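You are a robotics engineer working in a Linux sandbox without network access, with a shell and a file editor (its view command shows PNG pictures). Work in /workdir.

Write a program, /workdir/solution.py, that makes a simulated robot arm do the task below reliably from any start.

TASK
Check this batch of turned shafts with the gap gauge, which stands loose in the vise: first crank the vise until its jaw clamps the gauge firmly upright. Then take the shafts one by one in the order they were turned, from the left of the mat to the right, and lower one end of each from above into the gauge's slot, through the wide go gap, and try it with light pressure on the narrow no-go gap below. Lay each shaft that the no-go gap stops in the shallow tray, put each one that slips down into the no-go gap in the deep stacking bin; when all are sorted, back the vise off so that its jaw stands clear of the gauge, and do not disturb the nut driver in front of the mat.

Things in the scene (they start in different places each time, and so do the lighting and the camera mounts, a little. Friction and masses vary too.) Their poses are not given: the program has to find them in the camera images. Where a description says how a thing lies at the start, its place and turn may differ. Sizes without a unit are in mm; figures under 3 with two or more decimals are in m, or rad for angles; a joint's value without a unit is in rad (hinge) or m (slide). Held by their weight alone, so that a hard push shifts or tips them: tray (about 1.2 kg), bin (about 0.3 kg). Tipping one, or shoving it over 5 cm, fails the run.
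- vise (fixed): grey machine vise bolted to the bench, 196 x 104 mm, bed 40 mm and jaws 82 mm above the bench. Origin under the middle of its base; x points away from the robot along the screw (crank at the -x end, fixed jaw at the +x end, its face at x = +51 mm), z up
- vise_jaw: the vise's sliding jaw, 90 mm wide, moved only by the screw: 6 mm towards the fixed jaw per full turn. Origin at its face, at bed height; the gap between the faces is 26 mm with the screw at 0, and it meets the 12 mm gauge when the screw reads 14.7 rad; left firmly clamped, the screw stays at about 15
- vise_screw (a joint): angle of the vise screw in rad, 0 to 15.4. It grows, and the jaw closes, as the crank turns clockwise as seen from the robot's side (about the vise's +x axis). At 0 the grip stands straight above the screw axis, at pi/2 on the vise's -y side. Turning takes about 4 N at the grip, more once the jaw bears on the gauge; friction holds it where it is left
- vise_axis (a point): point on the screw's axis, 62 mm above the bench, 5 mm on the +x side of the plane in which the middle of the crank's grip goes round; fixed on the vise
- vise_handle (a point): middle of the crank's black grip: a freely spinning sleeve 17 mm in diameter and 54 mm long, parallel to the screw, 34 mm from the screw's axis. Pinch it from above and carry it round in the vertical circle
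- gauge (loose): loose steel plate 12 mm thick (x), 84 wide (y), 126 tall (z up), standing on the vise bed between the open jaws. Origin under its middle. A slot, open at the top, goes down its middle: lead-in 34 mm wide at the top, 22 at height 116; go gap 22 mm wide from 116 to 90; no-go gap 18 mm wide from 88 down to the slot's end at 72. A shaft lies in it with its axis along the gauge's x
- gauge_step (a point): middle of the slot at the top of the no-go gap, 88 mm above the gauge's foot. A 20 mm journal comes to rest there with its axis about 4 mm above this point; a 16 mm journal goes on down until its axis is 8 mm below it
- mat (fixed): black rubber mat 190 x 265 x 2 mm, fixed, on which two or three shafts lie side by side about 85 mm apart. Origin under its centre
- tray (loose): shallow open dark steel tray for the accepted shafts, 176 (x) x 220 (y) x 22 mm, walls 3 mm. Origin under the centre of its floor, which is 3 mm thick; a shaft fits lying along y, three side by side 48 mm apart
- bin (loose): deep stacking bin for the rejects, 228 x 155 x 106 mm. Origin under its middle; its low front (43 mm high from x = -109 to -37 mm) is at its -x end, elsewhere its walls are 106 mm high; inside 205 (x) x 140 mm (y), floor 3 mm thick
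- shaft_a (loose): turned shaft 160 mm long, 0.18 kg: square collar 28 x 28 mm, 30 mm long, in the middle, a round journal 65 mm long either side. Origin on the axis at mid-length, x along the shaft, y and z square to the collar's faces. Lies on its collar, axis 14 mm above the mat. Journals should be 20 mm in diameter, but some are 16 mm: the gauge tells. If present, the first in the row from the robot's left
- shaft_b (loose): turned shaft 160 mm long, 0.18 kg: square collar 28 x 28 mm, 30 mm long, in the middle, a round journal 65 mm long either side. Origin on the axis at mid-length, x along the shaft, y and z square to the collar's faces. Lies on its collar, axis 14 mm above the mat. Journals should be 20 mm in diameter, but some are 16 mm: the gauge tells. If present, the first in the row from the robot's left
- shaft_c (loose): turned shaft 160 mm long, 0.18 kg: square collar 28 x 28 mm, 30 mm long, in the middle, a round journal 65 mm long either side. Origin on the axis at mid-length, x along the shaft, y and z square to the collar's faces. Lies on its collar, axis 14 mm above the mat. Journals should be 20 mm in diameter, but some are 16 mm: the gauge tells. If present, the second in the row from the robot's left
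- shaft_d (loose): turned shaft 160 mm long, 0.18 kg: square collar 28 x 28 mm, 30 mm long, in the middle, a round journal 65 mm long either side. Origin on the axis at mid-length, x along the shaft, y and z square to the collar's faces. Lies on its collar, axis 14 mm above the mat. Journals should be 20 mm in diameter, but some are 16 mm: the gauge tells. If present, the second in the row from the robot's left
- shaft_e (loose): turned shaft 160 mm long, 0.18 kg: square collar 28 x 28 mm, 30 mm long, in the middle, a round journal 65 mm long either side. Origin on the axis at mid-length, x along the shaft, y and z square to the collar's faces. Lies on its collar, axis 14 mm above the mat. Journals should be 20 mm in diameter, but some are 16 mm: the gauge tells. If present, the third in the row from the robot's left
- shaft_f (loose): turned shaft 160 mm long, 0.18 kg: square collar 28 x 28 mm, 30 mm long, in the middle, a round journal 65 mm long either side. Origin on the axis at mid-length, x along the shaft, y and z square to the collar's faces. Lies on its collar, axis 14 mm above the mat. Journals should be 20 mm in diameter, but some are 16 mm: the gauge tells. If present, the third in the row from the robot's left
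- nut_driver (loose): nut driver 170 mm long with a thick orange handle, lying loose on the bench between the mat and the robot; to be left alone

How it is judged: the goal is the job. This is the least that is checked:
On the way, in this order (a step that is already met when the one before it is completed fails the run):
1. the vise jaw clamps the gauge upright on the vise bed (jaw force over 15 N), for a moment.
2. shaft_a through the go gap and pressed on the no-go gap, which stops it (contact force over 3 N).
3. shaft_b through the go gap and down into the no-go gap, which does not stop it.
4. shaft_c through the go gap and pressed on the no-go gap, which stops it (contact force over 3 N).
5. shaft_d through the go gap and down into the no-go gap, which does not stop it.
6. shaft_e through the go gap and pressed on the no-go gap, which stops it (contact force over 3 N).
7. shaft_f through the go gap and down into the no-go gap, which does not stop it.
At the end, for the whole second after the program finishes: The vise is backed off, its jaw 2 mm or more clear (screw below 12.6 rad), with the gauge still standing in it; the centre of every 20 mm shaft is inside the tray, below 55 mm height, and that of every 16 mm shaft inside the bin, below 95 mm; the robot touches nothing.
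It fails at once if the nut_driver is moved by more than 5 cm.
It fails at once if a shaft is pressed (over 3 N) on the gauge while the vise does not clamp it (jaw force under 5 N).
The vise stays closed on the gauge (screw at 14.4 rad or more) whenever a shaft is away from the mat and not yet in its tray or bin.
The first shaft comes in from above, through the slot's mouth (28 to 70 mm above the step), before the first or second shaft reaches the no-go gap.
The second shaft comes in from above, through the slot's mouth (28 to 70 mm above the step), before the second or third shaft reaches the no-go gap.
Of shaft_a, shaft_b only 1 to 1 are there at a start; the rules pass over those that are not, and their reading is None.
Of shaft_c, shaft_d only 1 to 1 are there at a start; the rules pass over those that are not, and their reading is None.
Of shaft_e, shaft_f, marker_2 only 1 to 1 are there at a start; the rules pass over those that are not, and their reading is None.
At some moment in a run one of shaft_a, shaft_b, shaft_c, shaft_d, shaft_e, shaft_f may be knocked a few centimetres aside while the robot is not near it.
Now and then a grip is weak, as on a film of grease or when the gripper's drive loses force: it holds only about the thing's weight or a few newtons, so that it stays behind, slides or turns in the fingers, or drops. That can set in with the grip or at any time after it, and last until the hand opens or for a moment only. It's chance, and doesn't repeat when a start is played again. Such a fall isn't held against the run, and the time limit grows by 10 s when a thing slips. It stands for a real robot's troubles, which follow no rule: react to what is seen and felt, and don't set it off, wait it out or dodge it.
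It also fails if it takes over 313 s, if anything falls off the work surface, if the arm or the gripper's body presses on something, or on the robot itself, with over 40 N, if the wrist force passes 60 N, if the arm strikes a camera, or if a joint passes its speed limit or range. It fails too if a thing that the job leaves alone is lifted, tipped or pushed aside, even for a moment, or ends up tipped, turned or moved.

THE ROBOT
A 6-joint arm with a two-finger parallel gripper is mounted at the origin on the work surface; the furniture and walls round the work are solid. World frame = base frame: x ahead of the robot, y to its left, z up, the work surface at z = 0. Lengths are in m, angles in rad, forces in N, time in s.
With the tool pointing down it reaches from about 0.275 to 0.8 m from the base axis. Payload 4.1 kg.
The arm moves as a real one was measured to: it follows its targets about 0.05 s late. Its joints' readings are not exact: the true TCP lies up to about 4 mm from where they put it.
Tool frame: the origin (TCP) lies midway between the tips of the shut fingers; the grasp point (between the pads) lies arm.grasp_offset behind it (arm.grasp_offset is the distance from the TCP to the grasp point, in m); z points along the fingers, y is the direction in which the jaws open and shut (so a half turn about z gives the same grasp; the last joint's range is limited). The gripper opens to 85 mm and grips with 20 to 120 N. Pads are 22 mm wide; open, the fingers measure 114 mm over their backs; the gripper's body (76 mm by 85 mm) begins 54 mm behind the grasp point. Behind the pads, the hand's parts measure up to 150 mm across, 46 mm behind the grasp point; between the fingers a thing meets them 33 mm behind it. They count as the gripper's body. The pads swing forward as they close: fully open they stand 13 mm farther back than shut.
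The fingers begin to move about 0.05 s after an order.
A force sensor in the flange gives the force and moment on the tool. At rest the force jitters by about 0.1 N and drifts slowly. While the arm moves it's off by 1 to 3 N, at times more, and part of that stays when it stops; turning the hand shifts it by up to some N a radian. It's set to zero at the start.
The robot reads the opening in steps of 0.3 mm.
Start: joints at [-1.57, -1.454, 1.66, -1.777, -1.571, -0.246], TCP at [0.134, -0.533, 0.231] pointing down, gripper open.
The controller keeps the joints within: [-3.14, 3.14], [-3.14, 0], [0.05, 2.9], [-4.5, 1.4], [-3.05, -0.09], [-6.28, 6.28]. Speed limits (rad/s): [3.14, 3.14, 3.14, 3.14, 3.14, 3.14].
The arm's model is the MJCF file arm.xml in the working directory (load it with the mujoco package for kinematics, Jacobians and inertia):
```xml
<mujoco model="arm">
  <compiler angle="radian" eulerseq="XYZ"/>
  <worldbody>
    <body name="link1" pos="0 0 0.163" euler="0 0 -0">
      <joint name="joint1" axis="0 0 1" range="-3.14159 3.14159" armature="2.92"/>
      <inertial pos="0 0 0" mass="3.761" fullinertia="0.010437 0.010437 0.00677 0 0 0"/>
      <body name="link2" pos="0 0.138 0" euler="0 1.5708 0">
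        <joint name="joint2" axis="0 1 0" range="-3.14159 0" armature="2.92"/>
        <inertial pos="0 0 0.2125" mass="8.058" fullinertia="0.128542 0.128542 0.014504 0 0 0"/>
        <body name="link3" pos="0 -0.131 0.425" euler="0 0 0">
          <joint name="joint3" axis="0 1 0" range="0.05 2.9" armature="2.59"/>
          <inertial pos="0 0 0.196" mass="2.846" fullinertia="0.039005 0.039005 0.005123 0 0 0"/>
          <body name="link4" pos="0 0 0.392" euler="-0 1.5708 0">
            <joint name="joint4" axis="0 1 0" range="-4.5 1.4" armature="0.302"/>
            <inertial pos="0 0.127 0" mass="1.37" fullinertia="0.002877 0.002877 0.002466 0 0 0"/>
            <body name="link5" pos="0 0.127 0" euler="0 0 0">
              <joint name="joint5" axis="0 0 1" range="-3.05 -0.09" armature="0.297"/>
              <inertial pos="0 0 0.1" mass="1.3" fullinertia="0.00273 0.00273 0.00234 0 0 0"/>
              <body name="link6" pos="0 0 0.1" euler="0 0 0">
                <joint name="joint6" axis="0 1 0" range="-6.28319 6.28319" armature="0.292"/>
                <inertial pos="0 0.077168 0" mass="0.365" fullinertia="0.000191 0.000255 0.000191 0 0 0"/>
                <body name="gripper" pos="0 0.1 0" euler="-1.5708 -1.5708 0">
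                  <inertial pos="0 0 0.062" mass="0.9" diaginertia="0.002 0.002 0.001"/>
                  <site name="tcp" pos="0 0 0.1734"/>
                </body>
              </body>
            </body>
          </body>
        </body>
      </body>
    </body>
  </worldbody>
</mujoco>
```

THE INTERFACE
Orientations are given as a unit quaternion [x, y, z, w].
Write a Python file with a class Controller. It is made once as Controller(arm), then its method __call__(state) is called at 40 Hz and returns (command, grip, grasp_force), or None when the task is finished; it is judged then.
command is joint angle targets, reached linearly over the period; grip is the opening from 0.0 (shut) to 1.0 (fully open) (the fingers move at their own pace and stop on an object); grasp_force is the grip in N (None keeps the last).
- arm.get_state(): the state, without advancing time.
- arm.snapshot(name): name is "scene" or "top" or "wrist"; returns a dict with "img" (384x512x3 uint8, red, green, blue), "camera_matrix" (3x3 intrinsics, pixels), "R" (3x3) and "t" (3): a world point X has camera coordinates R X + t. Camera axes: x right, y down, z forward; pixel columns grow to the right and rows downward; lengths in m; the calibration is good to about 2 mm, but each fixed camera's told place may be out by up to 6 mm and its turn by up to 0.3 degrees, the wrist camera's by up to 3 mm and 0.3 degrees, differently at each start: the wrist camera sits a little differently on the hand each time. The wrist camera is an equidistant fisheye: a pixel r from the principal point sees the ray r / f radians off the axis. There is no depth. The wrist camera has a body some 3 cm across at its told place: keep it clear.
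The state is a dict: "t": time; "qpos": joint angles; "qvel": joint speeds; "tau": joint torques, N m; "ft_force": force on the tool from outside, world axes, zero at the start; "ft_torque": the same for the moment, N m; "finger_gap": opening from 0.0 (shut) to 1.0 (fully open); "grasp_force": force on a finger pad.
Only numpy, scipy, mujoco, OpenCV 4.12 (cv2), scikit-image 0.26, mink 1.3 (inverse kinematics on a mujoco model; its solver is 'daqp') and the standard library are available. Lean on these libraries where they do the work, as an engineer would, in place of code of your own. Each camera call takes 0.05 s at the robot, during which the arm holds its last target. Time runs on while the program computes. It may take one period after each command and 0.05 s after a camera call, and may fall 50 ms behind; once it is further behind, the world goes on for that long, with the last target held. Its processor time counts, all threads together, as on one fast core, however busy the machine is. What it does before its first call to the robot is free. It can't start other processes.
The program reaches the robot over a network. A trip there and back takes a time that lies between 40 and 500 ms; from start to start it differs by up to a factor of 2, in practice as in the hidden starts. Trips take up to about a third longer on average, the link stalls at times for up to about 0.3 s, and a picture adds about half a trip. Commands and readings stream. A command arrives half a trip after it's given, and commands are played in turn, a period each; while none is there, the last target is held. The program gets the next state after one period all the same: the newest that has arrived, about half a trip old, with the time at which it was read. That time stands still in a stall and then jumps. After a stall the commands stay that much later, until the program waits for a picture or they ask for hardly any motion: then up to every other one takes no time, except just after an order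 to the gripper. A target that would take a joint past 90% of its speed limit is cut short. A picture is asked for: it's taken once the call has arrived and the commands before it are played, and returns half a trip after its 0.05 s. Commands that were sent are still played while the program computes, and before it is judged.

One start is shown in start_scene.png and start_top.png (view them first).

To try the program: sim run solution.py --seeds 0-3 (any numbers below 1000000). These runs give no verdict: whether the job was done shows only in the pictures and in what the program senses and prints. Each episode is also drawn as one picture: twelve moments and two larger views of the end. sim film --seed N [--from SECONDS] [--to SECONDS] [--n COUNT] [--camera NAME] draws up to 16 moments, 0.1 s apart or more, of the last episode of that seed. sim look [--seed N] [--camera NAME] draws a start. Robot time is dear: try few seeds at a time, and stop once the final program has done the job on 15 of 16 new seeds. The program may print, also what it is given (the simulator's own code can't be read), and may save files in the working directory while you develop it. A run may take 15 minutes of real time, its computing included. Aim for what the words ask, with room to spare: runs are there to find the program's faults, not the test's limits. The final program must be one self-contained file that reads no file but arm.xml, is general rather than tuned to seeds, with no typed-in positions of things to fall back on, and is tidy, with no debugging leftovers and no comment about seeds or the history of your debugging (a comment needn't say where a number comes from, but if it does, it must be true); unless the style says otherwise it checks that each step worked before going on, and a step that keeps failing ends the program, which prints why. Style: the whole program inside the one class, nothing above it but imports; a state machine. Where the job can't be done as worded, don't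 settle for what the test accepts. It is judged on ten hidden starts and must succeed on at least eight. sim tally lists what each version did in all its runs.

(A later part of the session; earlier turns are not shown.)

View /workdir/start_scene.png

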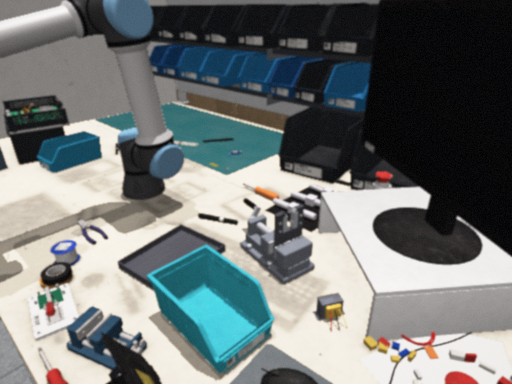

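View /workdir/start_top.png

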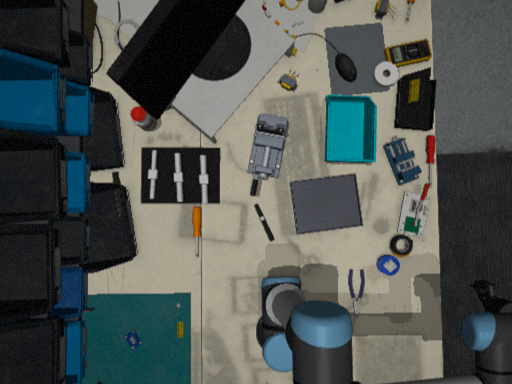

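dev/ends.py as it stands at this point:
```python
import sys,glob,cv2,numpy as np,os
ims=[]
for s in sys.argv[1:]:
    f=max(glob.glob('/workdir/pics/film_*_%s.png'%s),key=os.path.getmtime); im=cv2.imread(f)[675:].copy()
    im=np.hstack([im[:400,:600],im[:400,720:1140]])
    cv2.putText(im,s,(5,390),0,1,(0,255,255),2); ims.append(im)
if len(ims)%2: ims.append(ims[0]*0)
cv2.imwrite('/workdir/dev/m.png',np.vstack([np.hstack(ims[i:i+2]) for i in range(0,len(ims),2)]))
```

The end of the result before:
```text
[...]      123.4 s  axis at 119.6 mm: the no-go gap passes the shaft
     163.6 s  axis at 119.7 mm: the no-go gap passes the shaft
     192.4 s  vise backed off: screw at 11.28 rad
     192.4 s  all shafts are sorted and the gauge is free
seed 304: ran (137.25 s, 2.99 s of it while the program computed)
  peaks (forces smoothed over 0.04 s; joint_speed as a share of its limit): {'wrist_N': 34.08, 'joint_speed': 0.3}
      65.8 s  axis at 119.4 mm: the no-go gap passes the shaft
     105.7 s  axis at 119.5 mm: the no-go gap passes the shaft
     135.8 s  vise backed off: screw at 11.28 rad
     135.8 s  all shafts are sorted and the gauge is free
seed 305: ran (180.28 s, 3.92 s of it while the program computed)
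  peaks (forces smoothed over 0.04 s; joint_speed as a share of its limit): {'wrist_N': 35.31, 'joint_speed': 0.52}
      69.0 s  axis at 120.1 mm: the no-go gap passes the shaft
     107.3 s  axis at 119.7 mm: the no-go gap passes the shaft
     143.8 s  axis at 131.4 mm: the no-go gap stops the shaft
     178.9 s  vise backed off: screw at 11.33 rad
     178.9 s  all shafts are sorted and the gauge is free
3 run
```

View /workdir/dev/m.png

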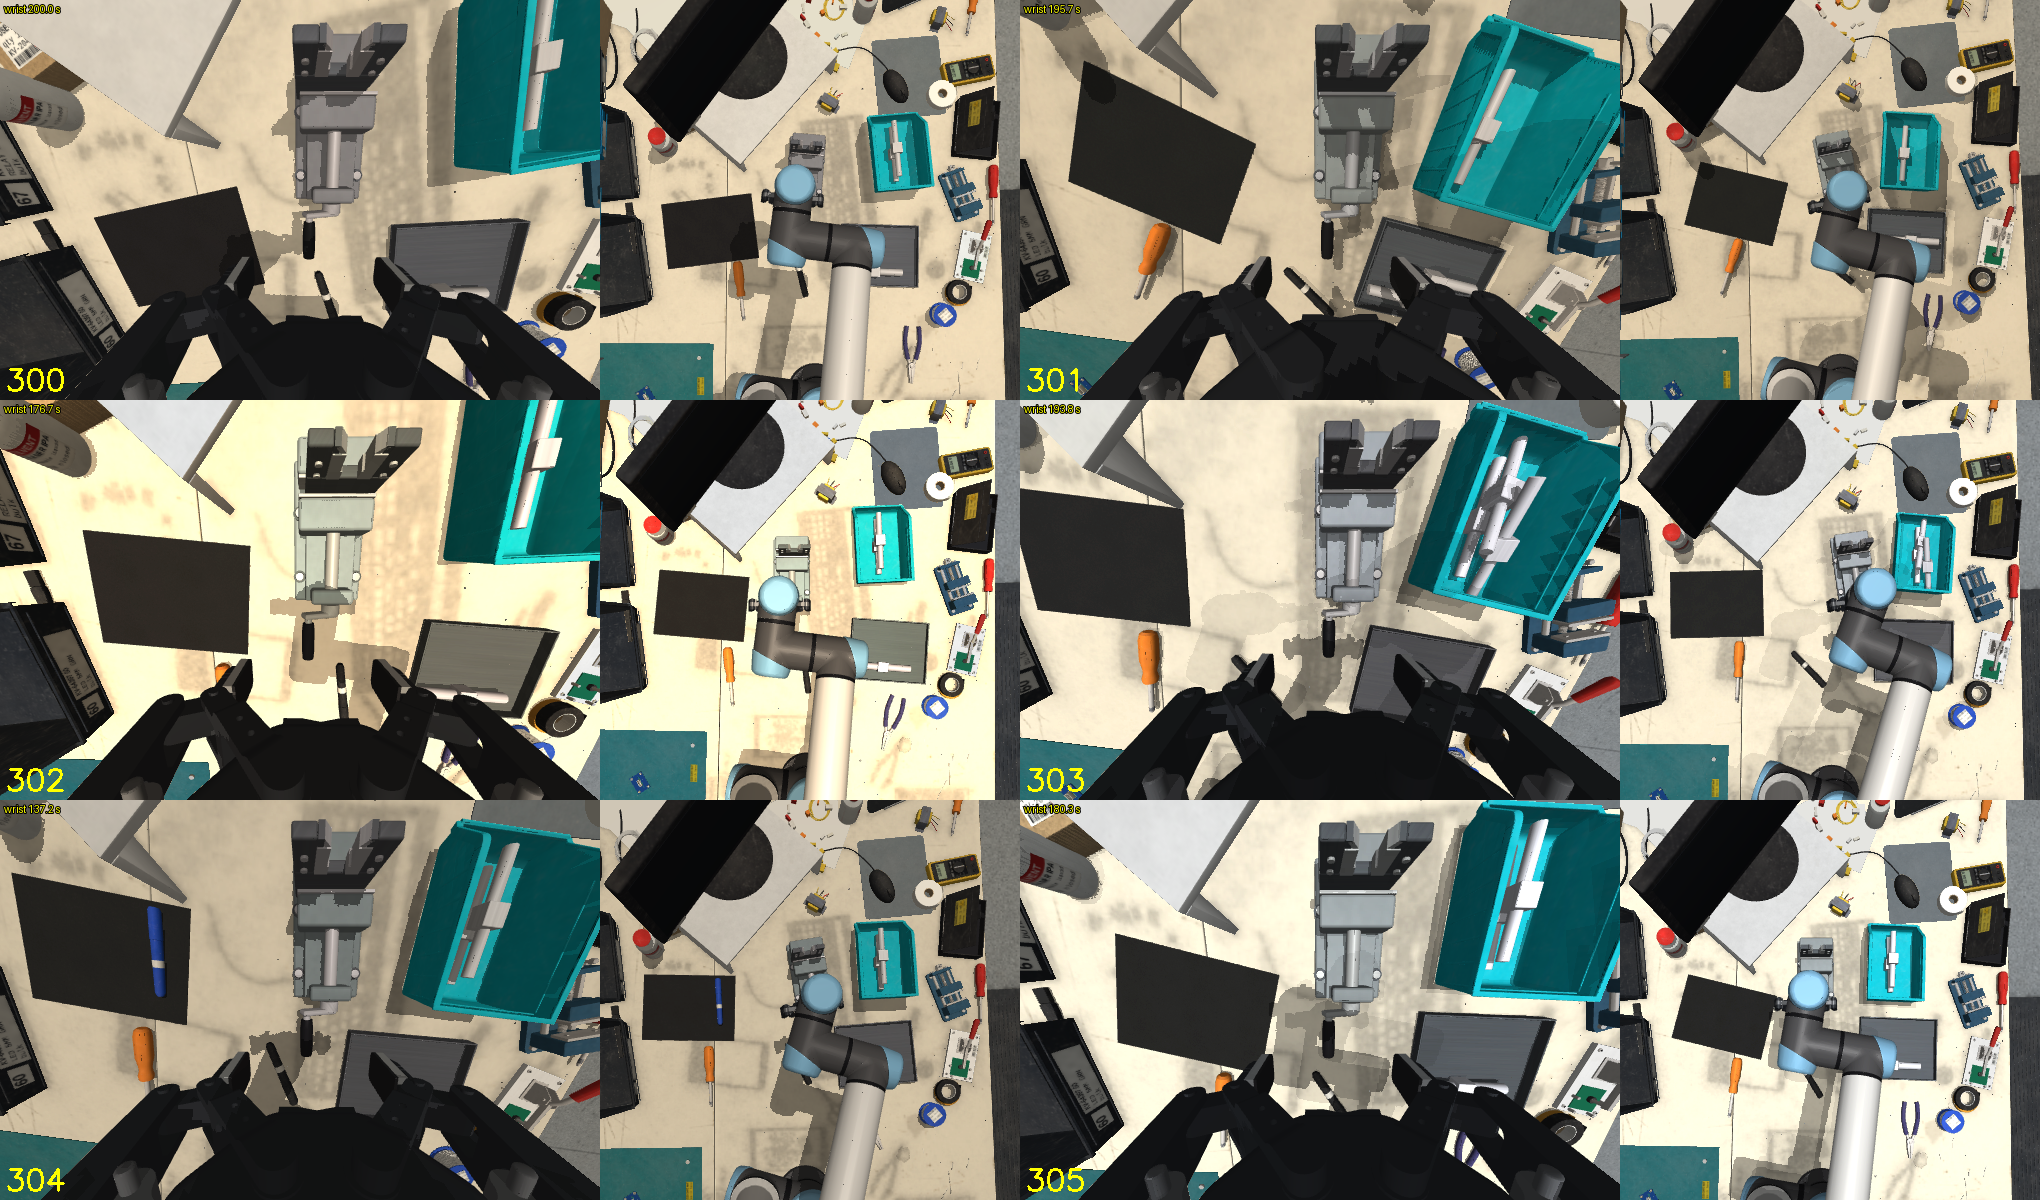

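```bash
cd /workdir && sim film --seed 303 --from 51.5 --to 60 --n 6 --camera wrist; (sim run solution.py --seeds 306-308 > dev/o1 2>&1 &  sim run solution.py --seeds 309-311 > dev/o2 2>&1; wait); cat dev/o1 dev/o2 | tee dev/final_d.txt | grep -v -E "vise tight|drawn|printed|shaft is in the"; python dev/ends.py 306 307 308 309 310 311; cp $(ls -t pics/part_*_303.png | head -1) dev/m2.png
```

View /workdir/dev/m.png

View /workdir/dev/m2.png

```text
picture: /workdir/pics/part_5_303.png
seed 306: ran (182.77 s, 3.71 s of it while the program computed)
  peaks (forces smoothed over 0.04 s; joint_speed as a share of its limit): {'wrist_N': 34.23, 'joint_speed': 0.52}
      67.8 s  axis at 119.6 mm: the no-go gap passes the shaft
     108.5 s  axis at 119.6 mm: the no-go gap passes the shaft
     145.0 s  axis at 134.4 mm: the no-go gap stops the shaft
     181.4 s  vise backed off: screw at 11.30 rad
     181.4 s  all shafts are sorted and the gauge is free
seed 307: ran (175.04 s, 4.32 s of it while the program computed)
  peaks (forces smoothed over 0.04 s; joint_speed as a share of its limit): {'wrist_N': 34.79, 'joint_speed': 0.52}
      67.6 s  gauge: the shaft has turned in the fingers, so the reading is void
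      95.9 s  axis at 131.1 mm: the no-go gap stops the shaft
     139.4 s  axis at 119.8 mm: the no-go gap passes the shaft
     173.6 s  vise backed off: screw at 11.30 rad
     173.6 s  all shafts are sorted and the gauge is free
seed 308: ran (230.49 s, 5.93 s of it while the program computed)
  peaks (forces smoothed over 0.04 s; joint_speed as a share of its limit): {'wrist_N': 34.94, 'joint_speed': 0.58}
      56.7 s  axis at 130.9 mm: the no-go gap stops the shaft
      59.1 s  the shaft has shifted in the fingers: lowering it with care
      97.2 s  the shaft was hemmed in: moving it to a free place by its shoulders
     127.4 s  axis at 119.7 mm: the no-go gap passes the shaft
     166.4 s  gauge: the reading does not fit the look of the journal: trying it again
     191.6 s  axis at 134.6 mm: the no-go gap stops the shaft
     229.1 s  vise backed off: screw at 11.31 rad
     229.1 s  all shafts are sorted and the gauge is free
3 run
seed 309: ran (176.61 s, 3.36 s of it while the program computed)
  peaks (forces smoothed over 0.04 s; joint_speed as a share of its limit): {'wrist_N': 35.14, 'joint_speed': 0.31}
      63.9 s  axis at 124.4 mm: the no-go gap passes the shaft
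     104.6 s  axis at 119.6 mm: the no-go gap passes the shaft
     145.5 s  axis at 119.7 mm: the no-go gap passes the shaft
     175.2 s  vise backed off: screw at 11.34 rad
     175.2 s  all shafts are sorted and the gauge is free
seed 310: ran (171.67 s, 3.72 s of it while the program computed)
  peaks (forces smoothed over 0.04 s; joint_speed as a share of its limit): {'wrist_N': 34.6, 'joint_speed': 0.52}
      59.2 s  axis at 119.7 mm: the no-go gap passes the shaft
      95.3 s  axis at 131.4 mm: the no-go gap stops the shaft
     137.6 s  axis at 119.9 mm: the no-go gap passes the shaft
     170.3 s  vise backed off: screw at 11.30 rad
     170.3 s  all shafts are sorted and the gauge is free
seed 311: ran (185.26 s, 5.81 s of it while the program computed)
  peaks (forces smoothed over 0.04 s; joint_speed as a share of its limit): {'wrist_N': 35.76, 'joint_speed': 0.52}
      47.1 s  pick: the shaft has slipped from the fingers
      72.3 s  axis at 119.7 mm: the no-go gap passes the shaft
     111.6 s  axis at 119.9 mm: the no-go gap passes the shaft
     148.2 s  axis at 131.3 mm: the no-go gap stops the shaft
     183.8 s  vise backed off: screw at 11.34 rad
     183.8 s  all shafts are sorted and the gauge is free
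3 run
```

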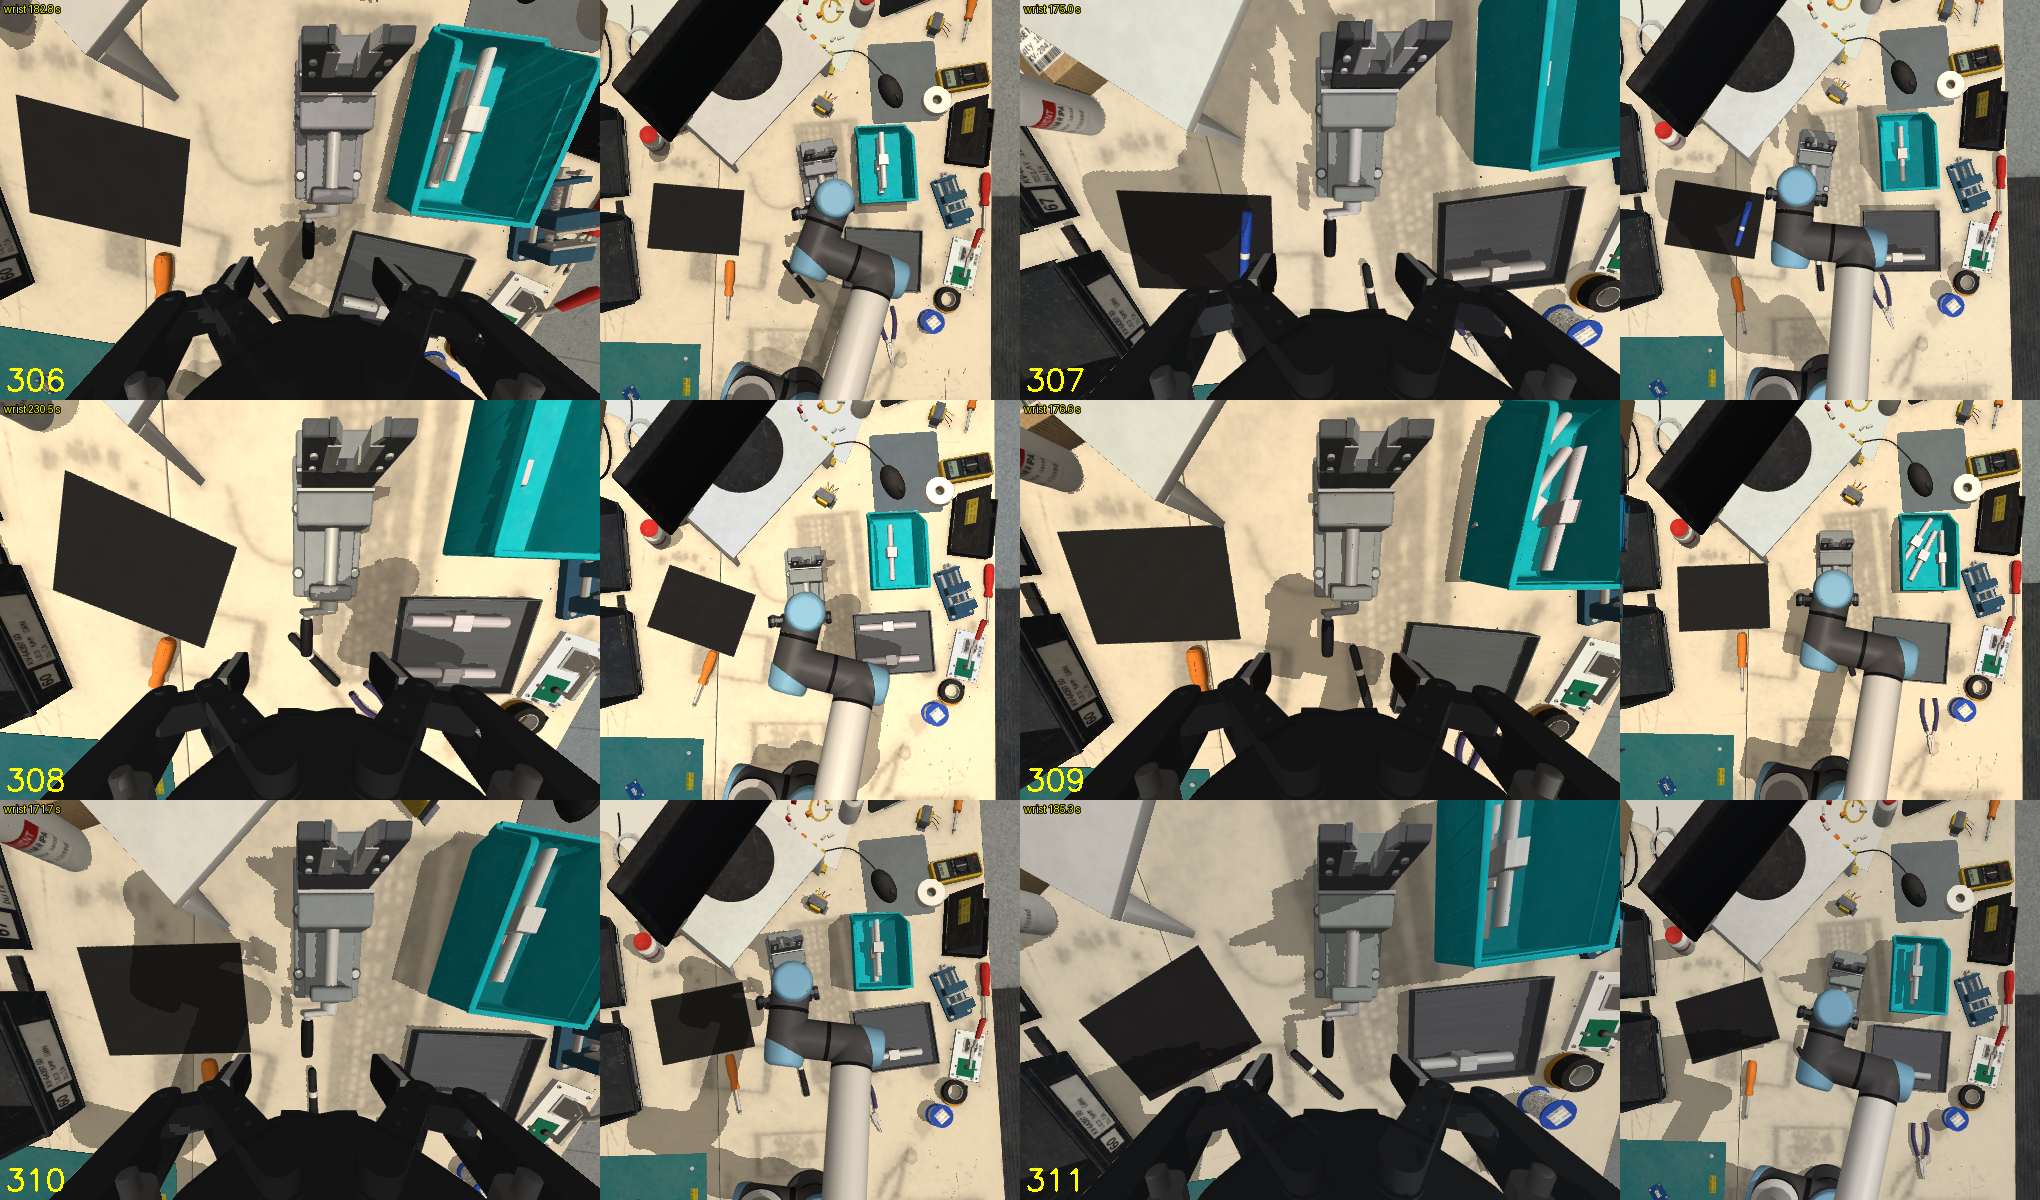

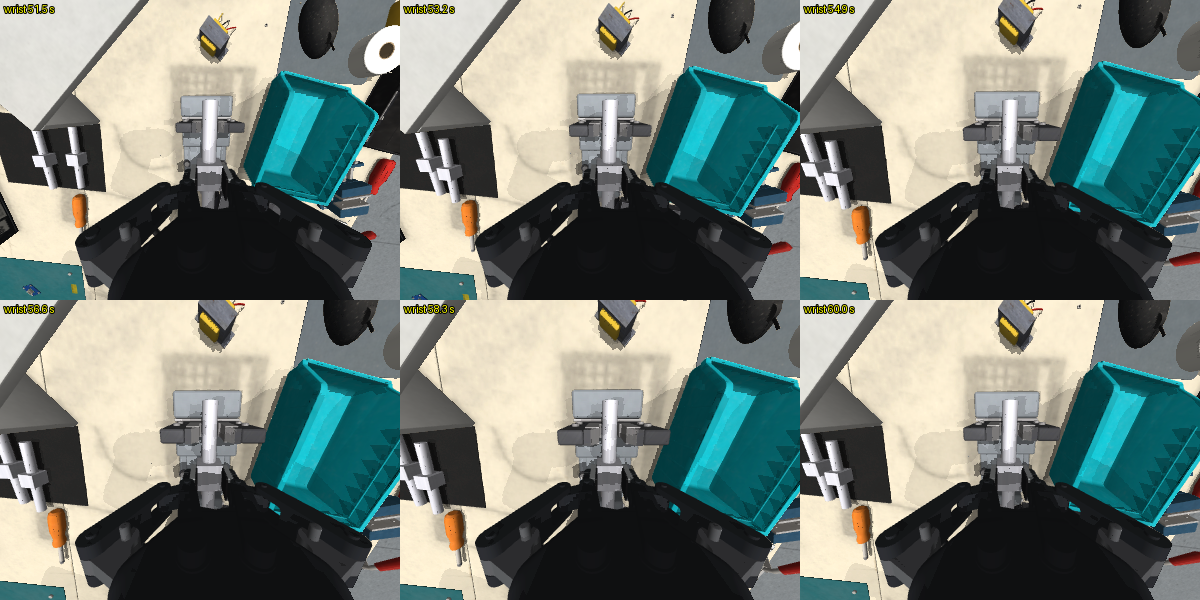

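```bash
cd /workdir && (sim run solution.py --seeds 312-313 > dev/o1 2>&1 &  sim run solution.py --seeds 314-315 > dev/o2 2>&1; wait); cat dev/o1 dev/o2 | tee dev/final_e.txt | grep -v -E "vise tight|drawn|printed|shaft is in the"; python dev/ends.py 312 313 314 315; sim tally | tail -12; md5sum solution.py; cat dev/final_[cde].txt | grep "vise tight" | sed 's/.*about//' | sort | sed -n '1p;$p'; cat dev/final_[cde].txt | grep "vise tight" | sed 's/.*rad,//' | sort | uniq -c
```

View /workdir/dev/m.png

```text
seed 312: ran (172.51 s, 4.18 s of it while the program computed)
  peaks (forces smoothed over 0.04 s; joint_speed as a share of its limit): {'wrist_N': 35.41, 'joint_speed': 0.51}
      58.6 s  axis at 121.5 mm: the no-go gap passes the shaft
      98.1 s  axis at 119.9 mm: the no-go gap passes the shaft
     135.4 s  axis at 131.5 mm: the no-go gap stops the shaft
     171.1 s  vise backed off: screw at 11.34 rad
     171.1 s  all shafts are sorted and the gauge is free
seed 313: ran (168.63 s, 4.22 s of it while the program computed)
  peaks (forces smoothed over 0.04 s; joint_speed as a share of its limit): {'wrist_N': 34.44, 'joint_speed': 0.52}
      54.3 s  axis at 131.1 mm: the no-go gap stops the shaft
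      96.6 s  axis at 119.7 mm: the no-go gap passes the shaft
     134.7 s  axis at 119.8 mm: the no-go gap passes the shaft
     167.2 s  vise backed off: screw at 11.34 rad
     167.2 s  all shafts are sorted and the gauge is free
2 run
seed 314: ran (194.97 s, 5.68 s of it while the program computed)
  peaks (forces smoothed over 0.04 s; joint_speed as a share of its limit): {'wrist_N': 35.14, 'joint_speed': 0.56}
      48.3 s  the shaft was hemmed in: moving it to a free place by its journal
      76.2 s  axis at 123.2 mm: the no-go gap passes the shaft
     116.6 s  axis at 131.6 mm: the no-go gap stops the shaft
     155.0 s  axis at 131.3 mm: the no-go gap stops the shaft
     193.6 s  vise backed off: screw at 11.34 rad
     193.6 s  all shafts are sorted and the gauge is free
seed 315: ran (206.91 s, 5.32 s of it while the program computed)
  peaks (forces smoothed over 0.04 s; joint_speed as a share of its limit): {'wrist_N': 36.28, 'joint_speed': 0.51}
      59.1 s  gauge: no clean reading (axis at 114 mm)
      78.0 s  pick: the shaft has slipped from the fingers
     115.0 s  axis at 119.5 mm: the no-go gap passes the shaft
     145.4 s  the shaft was hemmed in: moving it to a free place by its shoulders
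     176.0 s  axis at 119.6 mm: the no-go gap passes the shaft
     205.5 s  vise backed off: screw at 11.34 rad
     205.5 s  all shafts are sorted and the gauge is free
2 run
version 13, dev/run_d4.py: 1 runs, on seeds 17; peak wrist force 43 N, highest fall 5 mm, largest shift of a thing to be left alone 0 mm
version 14, dev/run_r3.py: 3 runs, on seeds 102-104; peak wrist force 53 N, highest fall 4 mm, largest shift of a thing to be left alone 0 mm
version 15, dev/run_r4.py: 3 runs, on seeds 105-107; peak wrist force 37 N, highest fall 5 mm, largest shift of a thing to be left alone 0 mm
version 16, solution.py: 6 runs, on seeds 200-205; peak wrist force 37 N, highest fall 5 mm, largest shift of a thing to be left alone 0 mm
version 17, dev/run_e4.py: 3 runs, on seeds 203-205; peak wrist force 2 N, highest fall 0 mm, largest shift of a thing to be left alone 0 mm
version 18, dev/run_r6.py: 1 runs, on seeds 205; peak wrist force 36 N, highest fall 0 mm, largest shift of a thing to be left alone 0 mm
version 19, dev/run_r5.py: 2 runs, on seeds 203-204; peak wrist force 36 N, highest fall 3 mm, largest shift of a thing to be left alone 0 mm
version 20, solution.py: 6 runs, on seeds 210-215; peak wrist force 36 N, highest fall 5 mm, largest shift of a thing to be left alone 1 mm
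version 21, dev/run_e5.py: 1 runs, on seeds 210; peak wrist force 35 N, highest fall 0 mm, largest shift of a thing to be left alone 0 mm
version 22, dev/run_r7.py: 1 runs, on seeds 210; peak wrist force 37 N, highest fall 10 mm, largest shift of a thing to be left alone 0 mm
version 23, dev/run_d5.py: 1 runs, on seeds 216; peak wrist force 36 N, highest fall 148 mm, largest shift of a thing to be left alone 0 mm
version 24, solution.py as it stands: 16 runs, on seeds 300-315; peak wrist force 36 N, highest fall 9 mm, largest shift of a thing to be left alone 8 mm
78485caa59b3e0bbde11440d200ed481  solution.py
 15.01 rad, 34 N at the grip
 15.02 rad, 34 N at the grip
      2  30 N at the grip
      5  31 N at the grip
     13  33 N at the grip
     26  34 N at the grip
```

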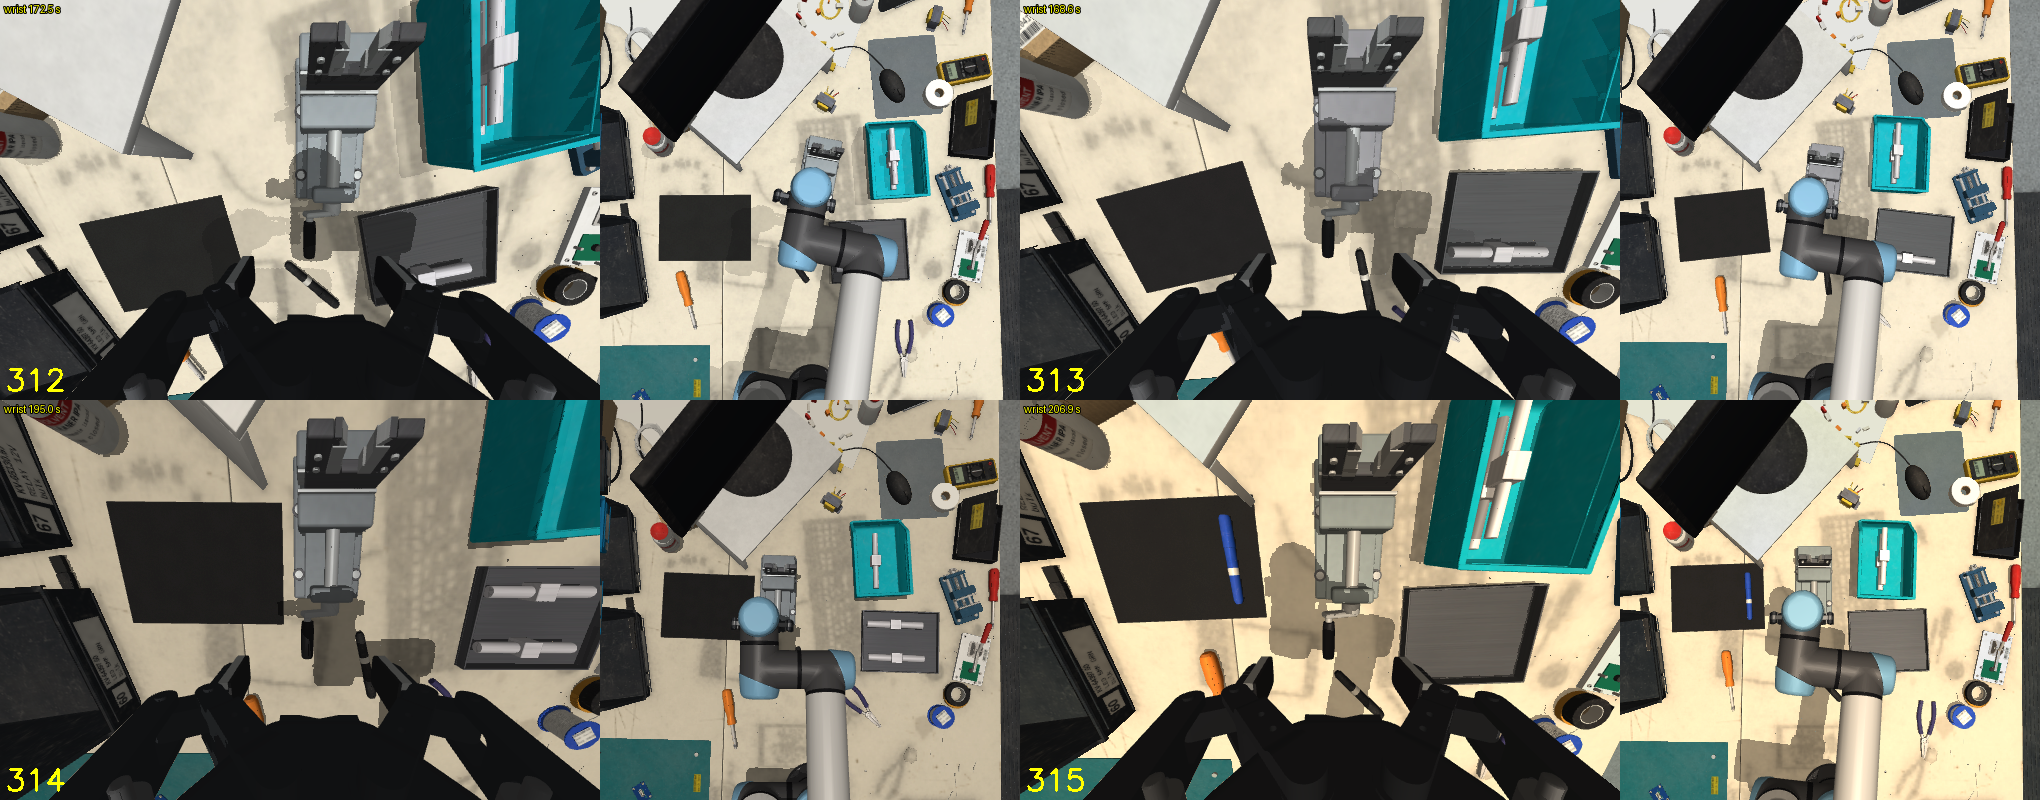

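```bash
cd /workdir && sim film --seed 315 --from 20 --to 170 --n 16 --camera top; cp $(ls -t pics/part_*_315.png | head -1) dev/m.png;  sim film --seed 315 --from 134 --to 147 --n 12 --camera wrist; cp $(ls -t pics/part_*_315.png | head -1) dev/m2.png
```

View /workdir/dev/m.png

View /workdir/dev/m2.png

```text
picture: /workdir/pics/part_6_315.png
picture: /workdir/pics/part_7_315.png
```

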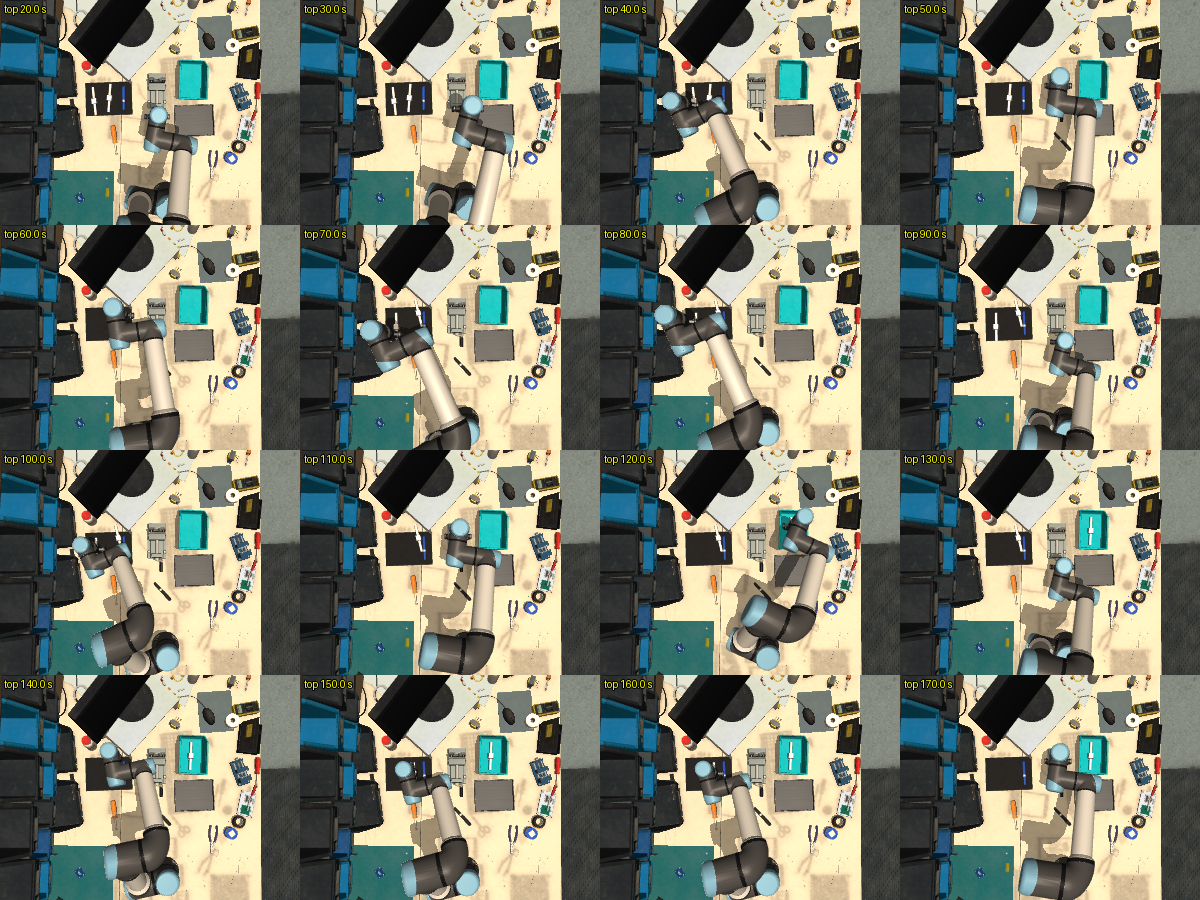

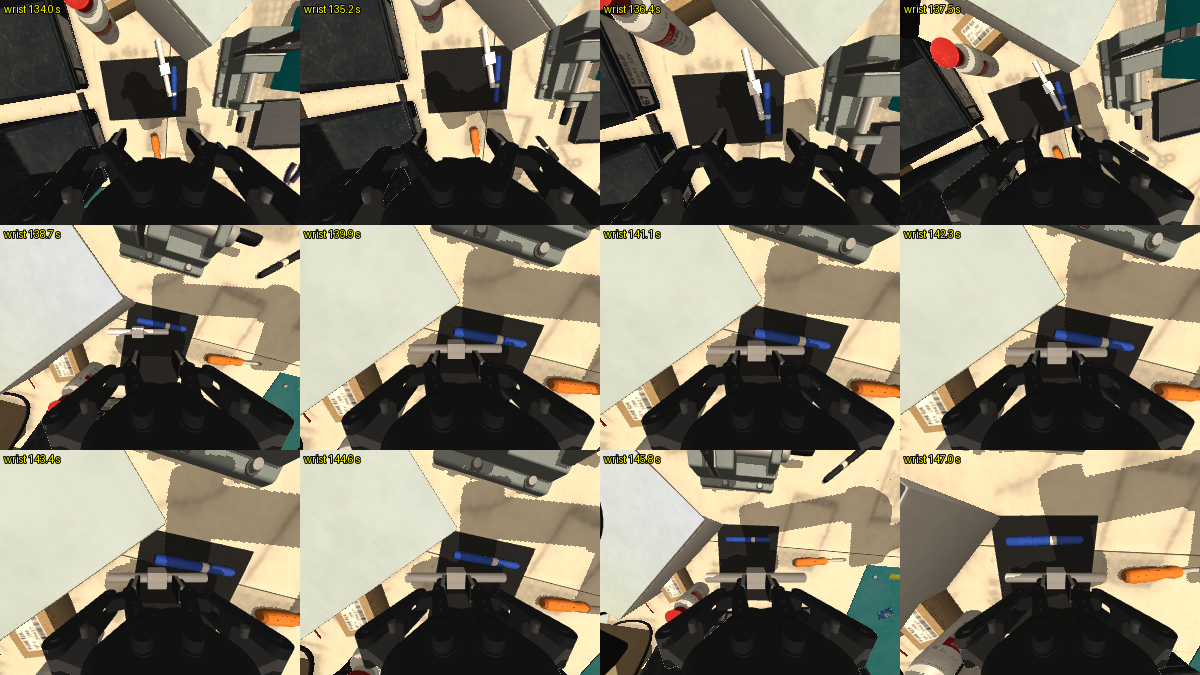

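```bash
cd /workdir && for t in 48 112 168; do sim film --seed 315 --from $t --to $((t+1)) --n 2 --camera top >/dev/null; cp $(ls -t pics/part_*_315.png | head -1) dev/t$t.png; done; python - <<'E'
import cv2,numpy as np
for t in (48,112,168):
    im=cv2.imread(f'/workdir/dev/t{t}.png').astype(int); h,w=im.shape[:2]; s=h/225
    c=im[int(78*s):int(120*s),int(110*s):int(135*s)]
    m=(c[...,0]>c[...,2]+45); y,x=np.nonzero(m); low=y>y.max()-6*s
    print(t,im.shape,'mm/px %.1f'%(265/46/s),'blue centre',x.mean().round(2),y.mean().round(2),'near end',x[low].mean().round(2),y.max(),m.sum())
E
head -12 solution.py; grep -n -i -E "seed|debug|note|open\(" solution.py; grep -c "" solution.py
```

```text
48 (450, 1200, 3) mm/px 2.9 blue centre 26.69 38.27 near end 27.0 63 235
112 (450, 1200, 3) mm/px 2.9 blue centre 28.16 38.28 near end 29.04 63 232
168 (450, 1200, 3) mm/px 2.9 blue centre 28.16 38.28 near end 29.04 63 232
import itertools

import cv2
import mink
import mujoco
import numpy as np
from scipy.optimize import least_squares, linear_sum_assignment
from scipy.spatial.distance import cdist


class Controller:
    """Clamps the gap gauge in the vise, tries each shaft in it, sorts the shafts and frees the gauge.
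212:            yield from self.move(self.in_the_open(above), attitude)
318:        yield from self.move(self.in_the_open((*spot[:2], self.TRAVEL_Z)), attitude)
451:        yield from self.move(self.in_the_open((*self.goal[:2], max(self.goal[2], self.TRAVEL_Z))))
453:    def in_the_open(self, point):
461:            yield from self.move(self.in_the_open((*(centre[:2] + offset), height)), (0, 0, 0))
1150
```

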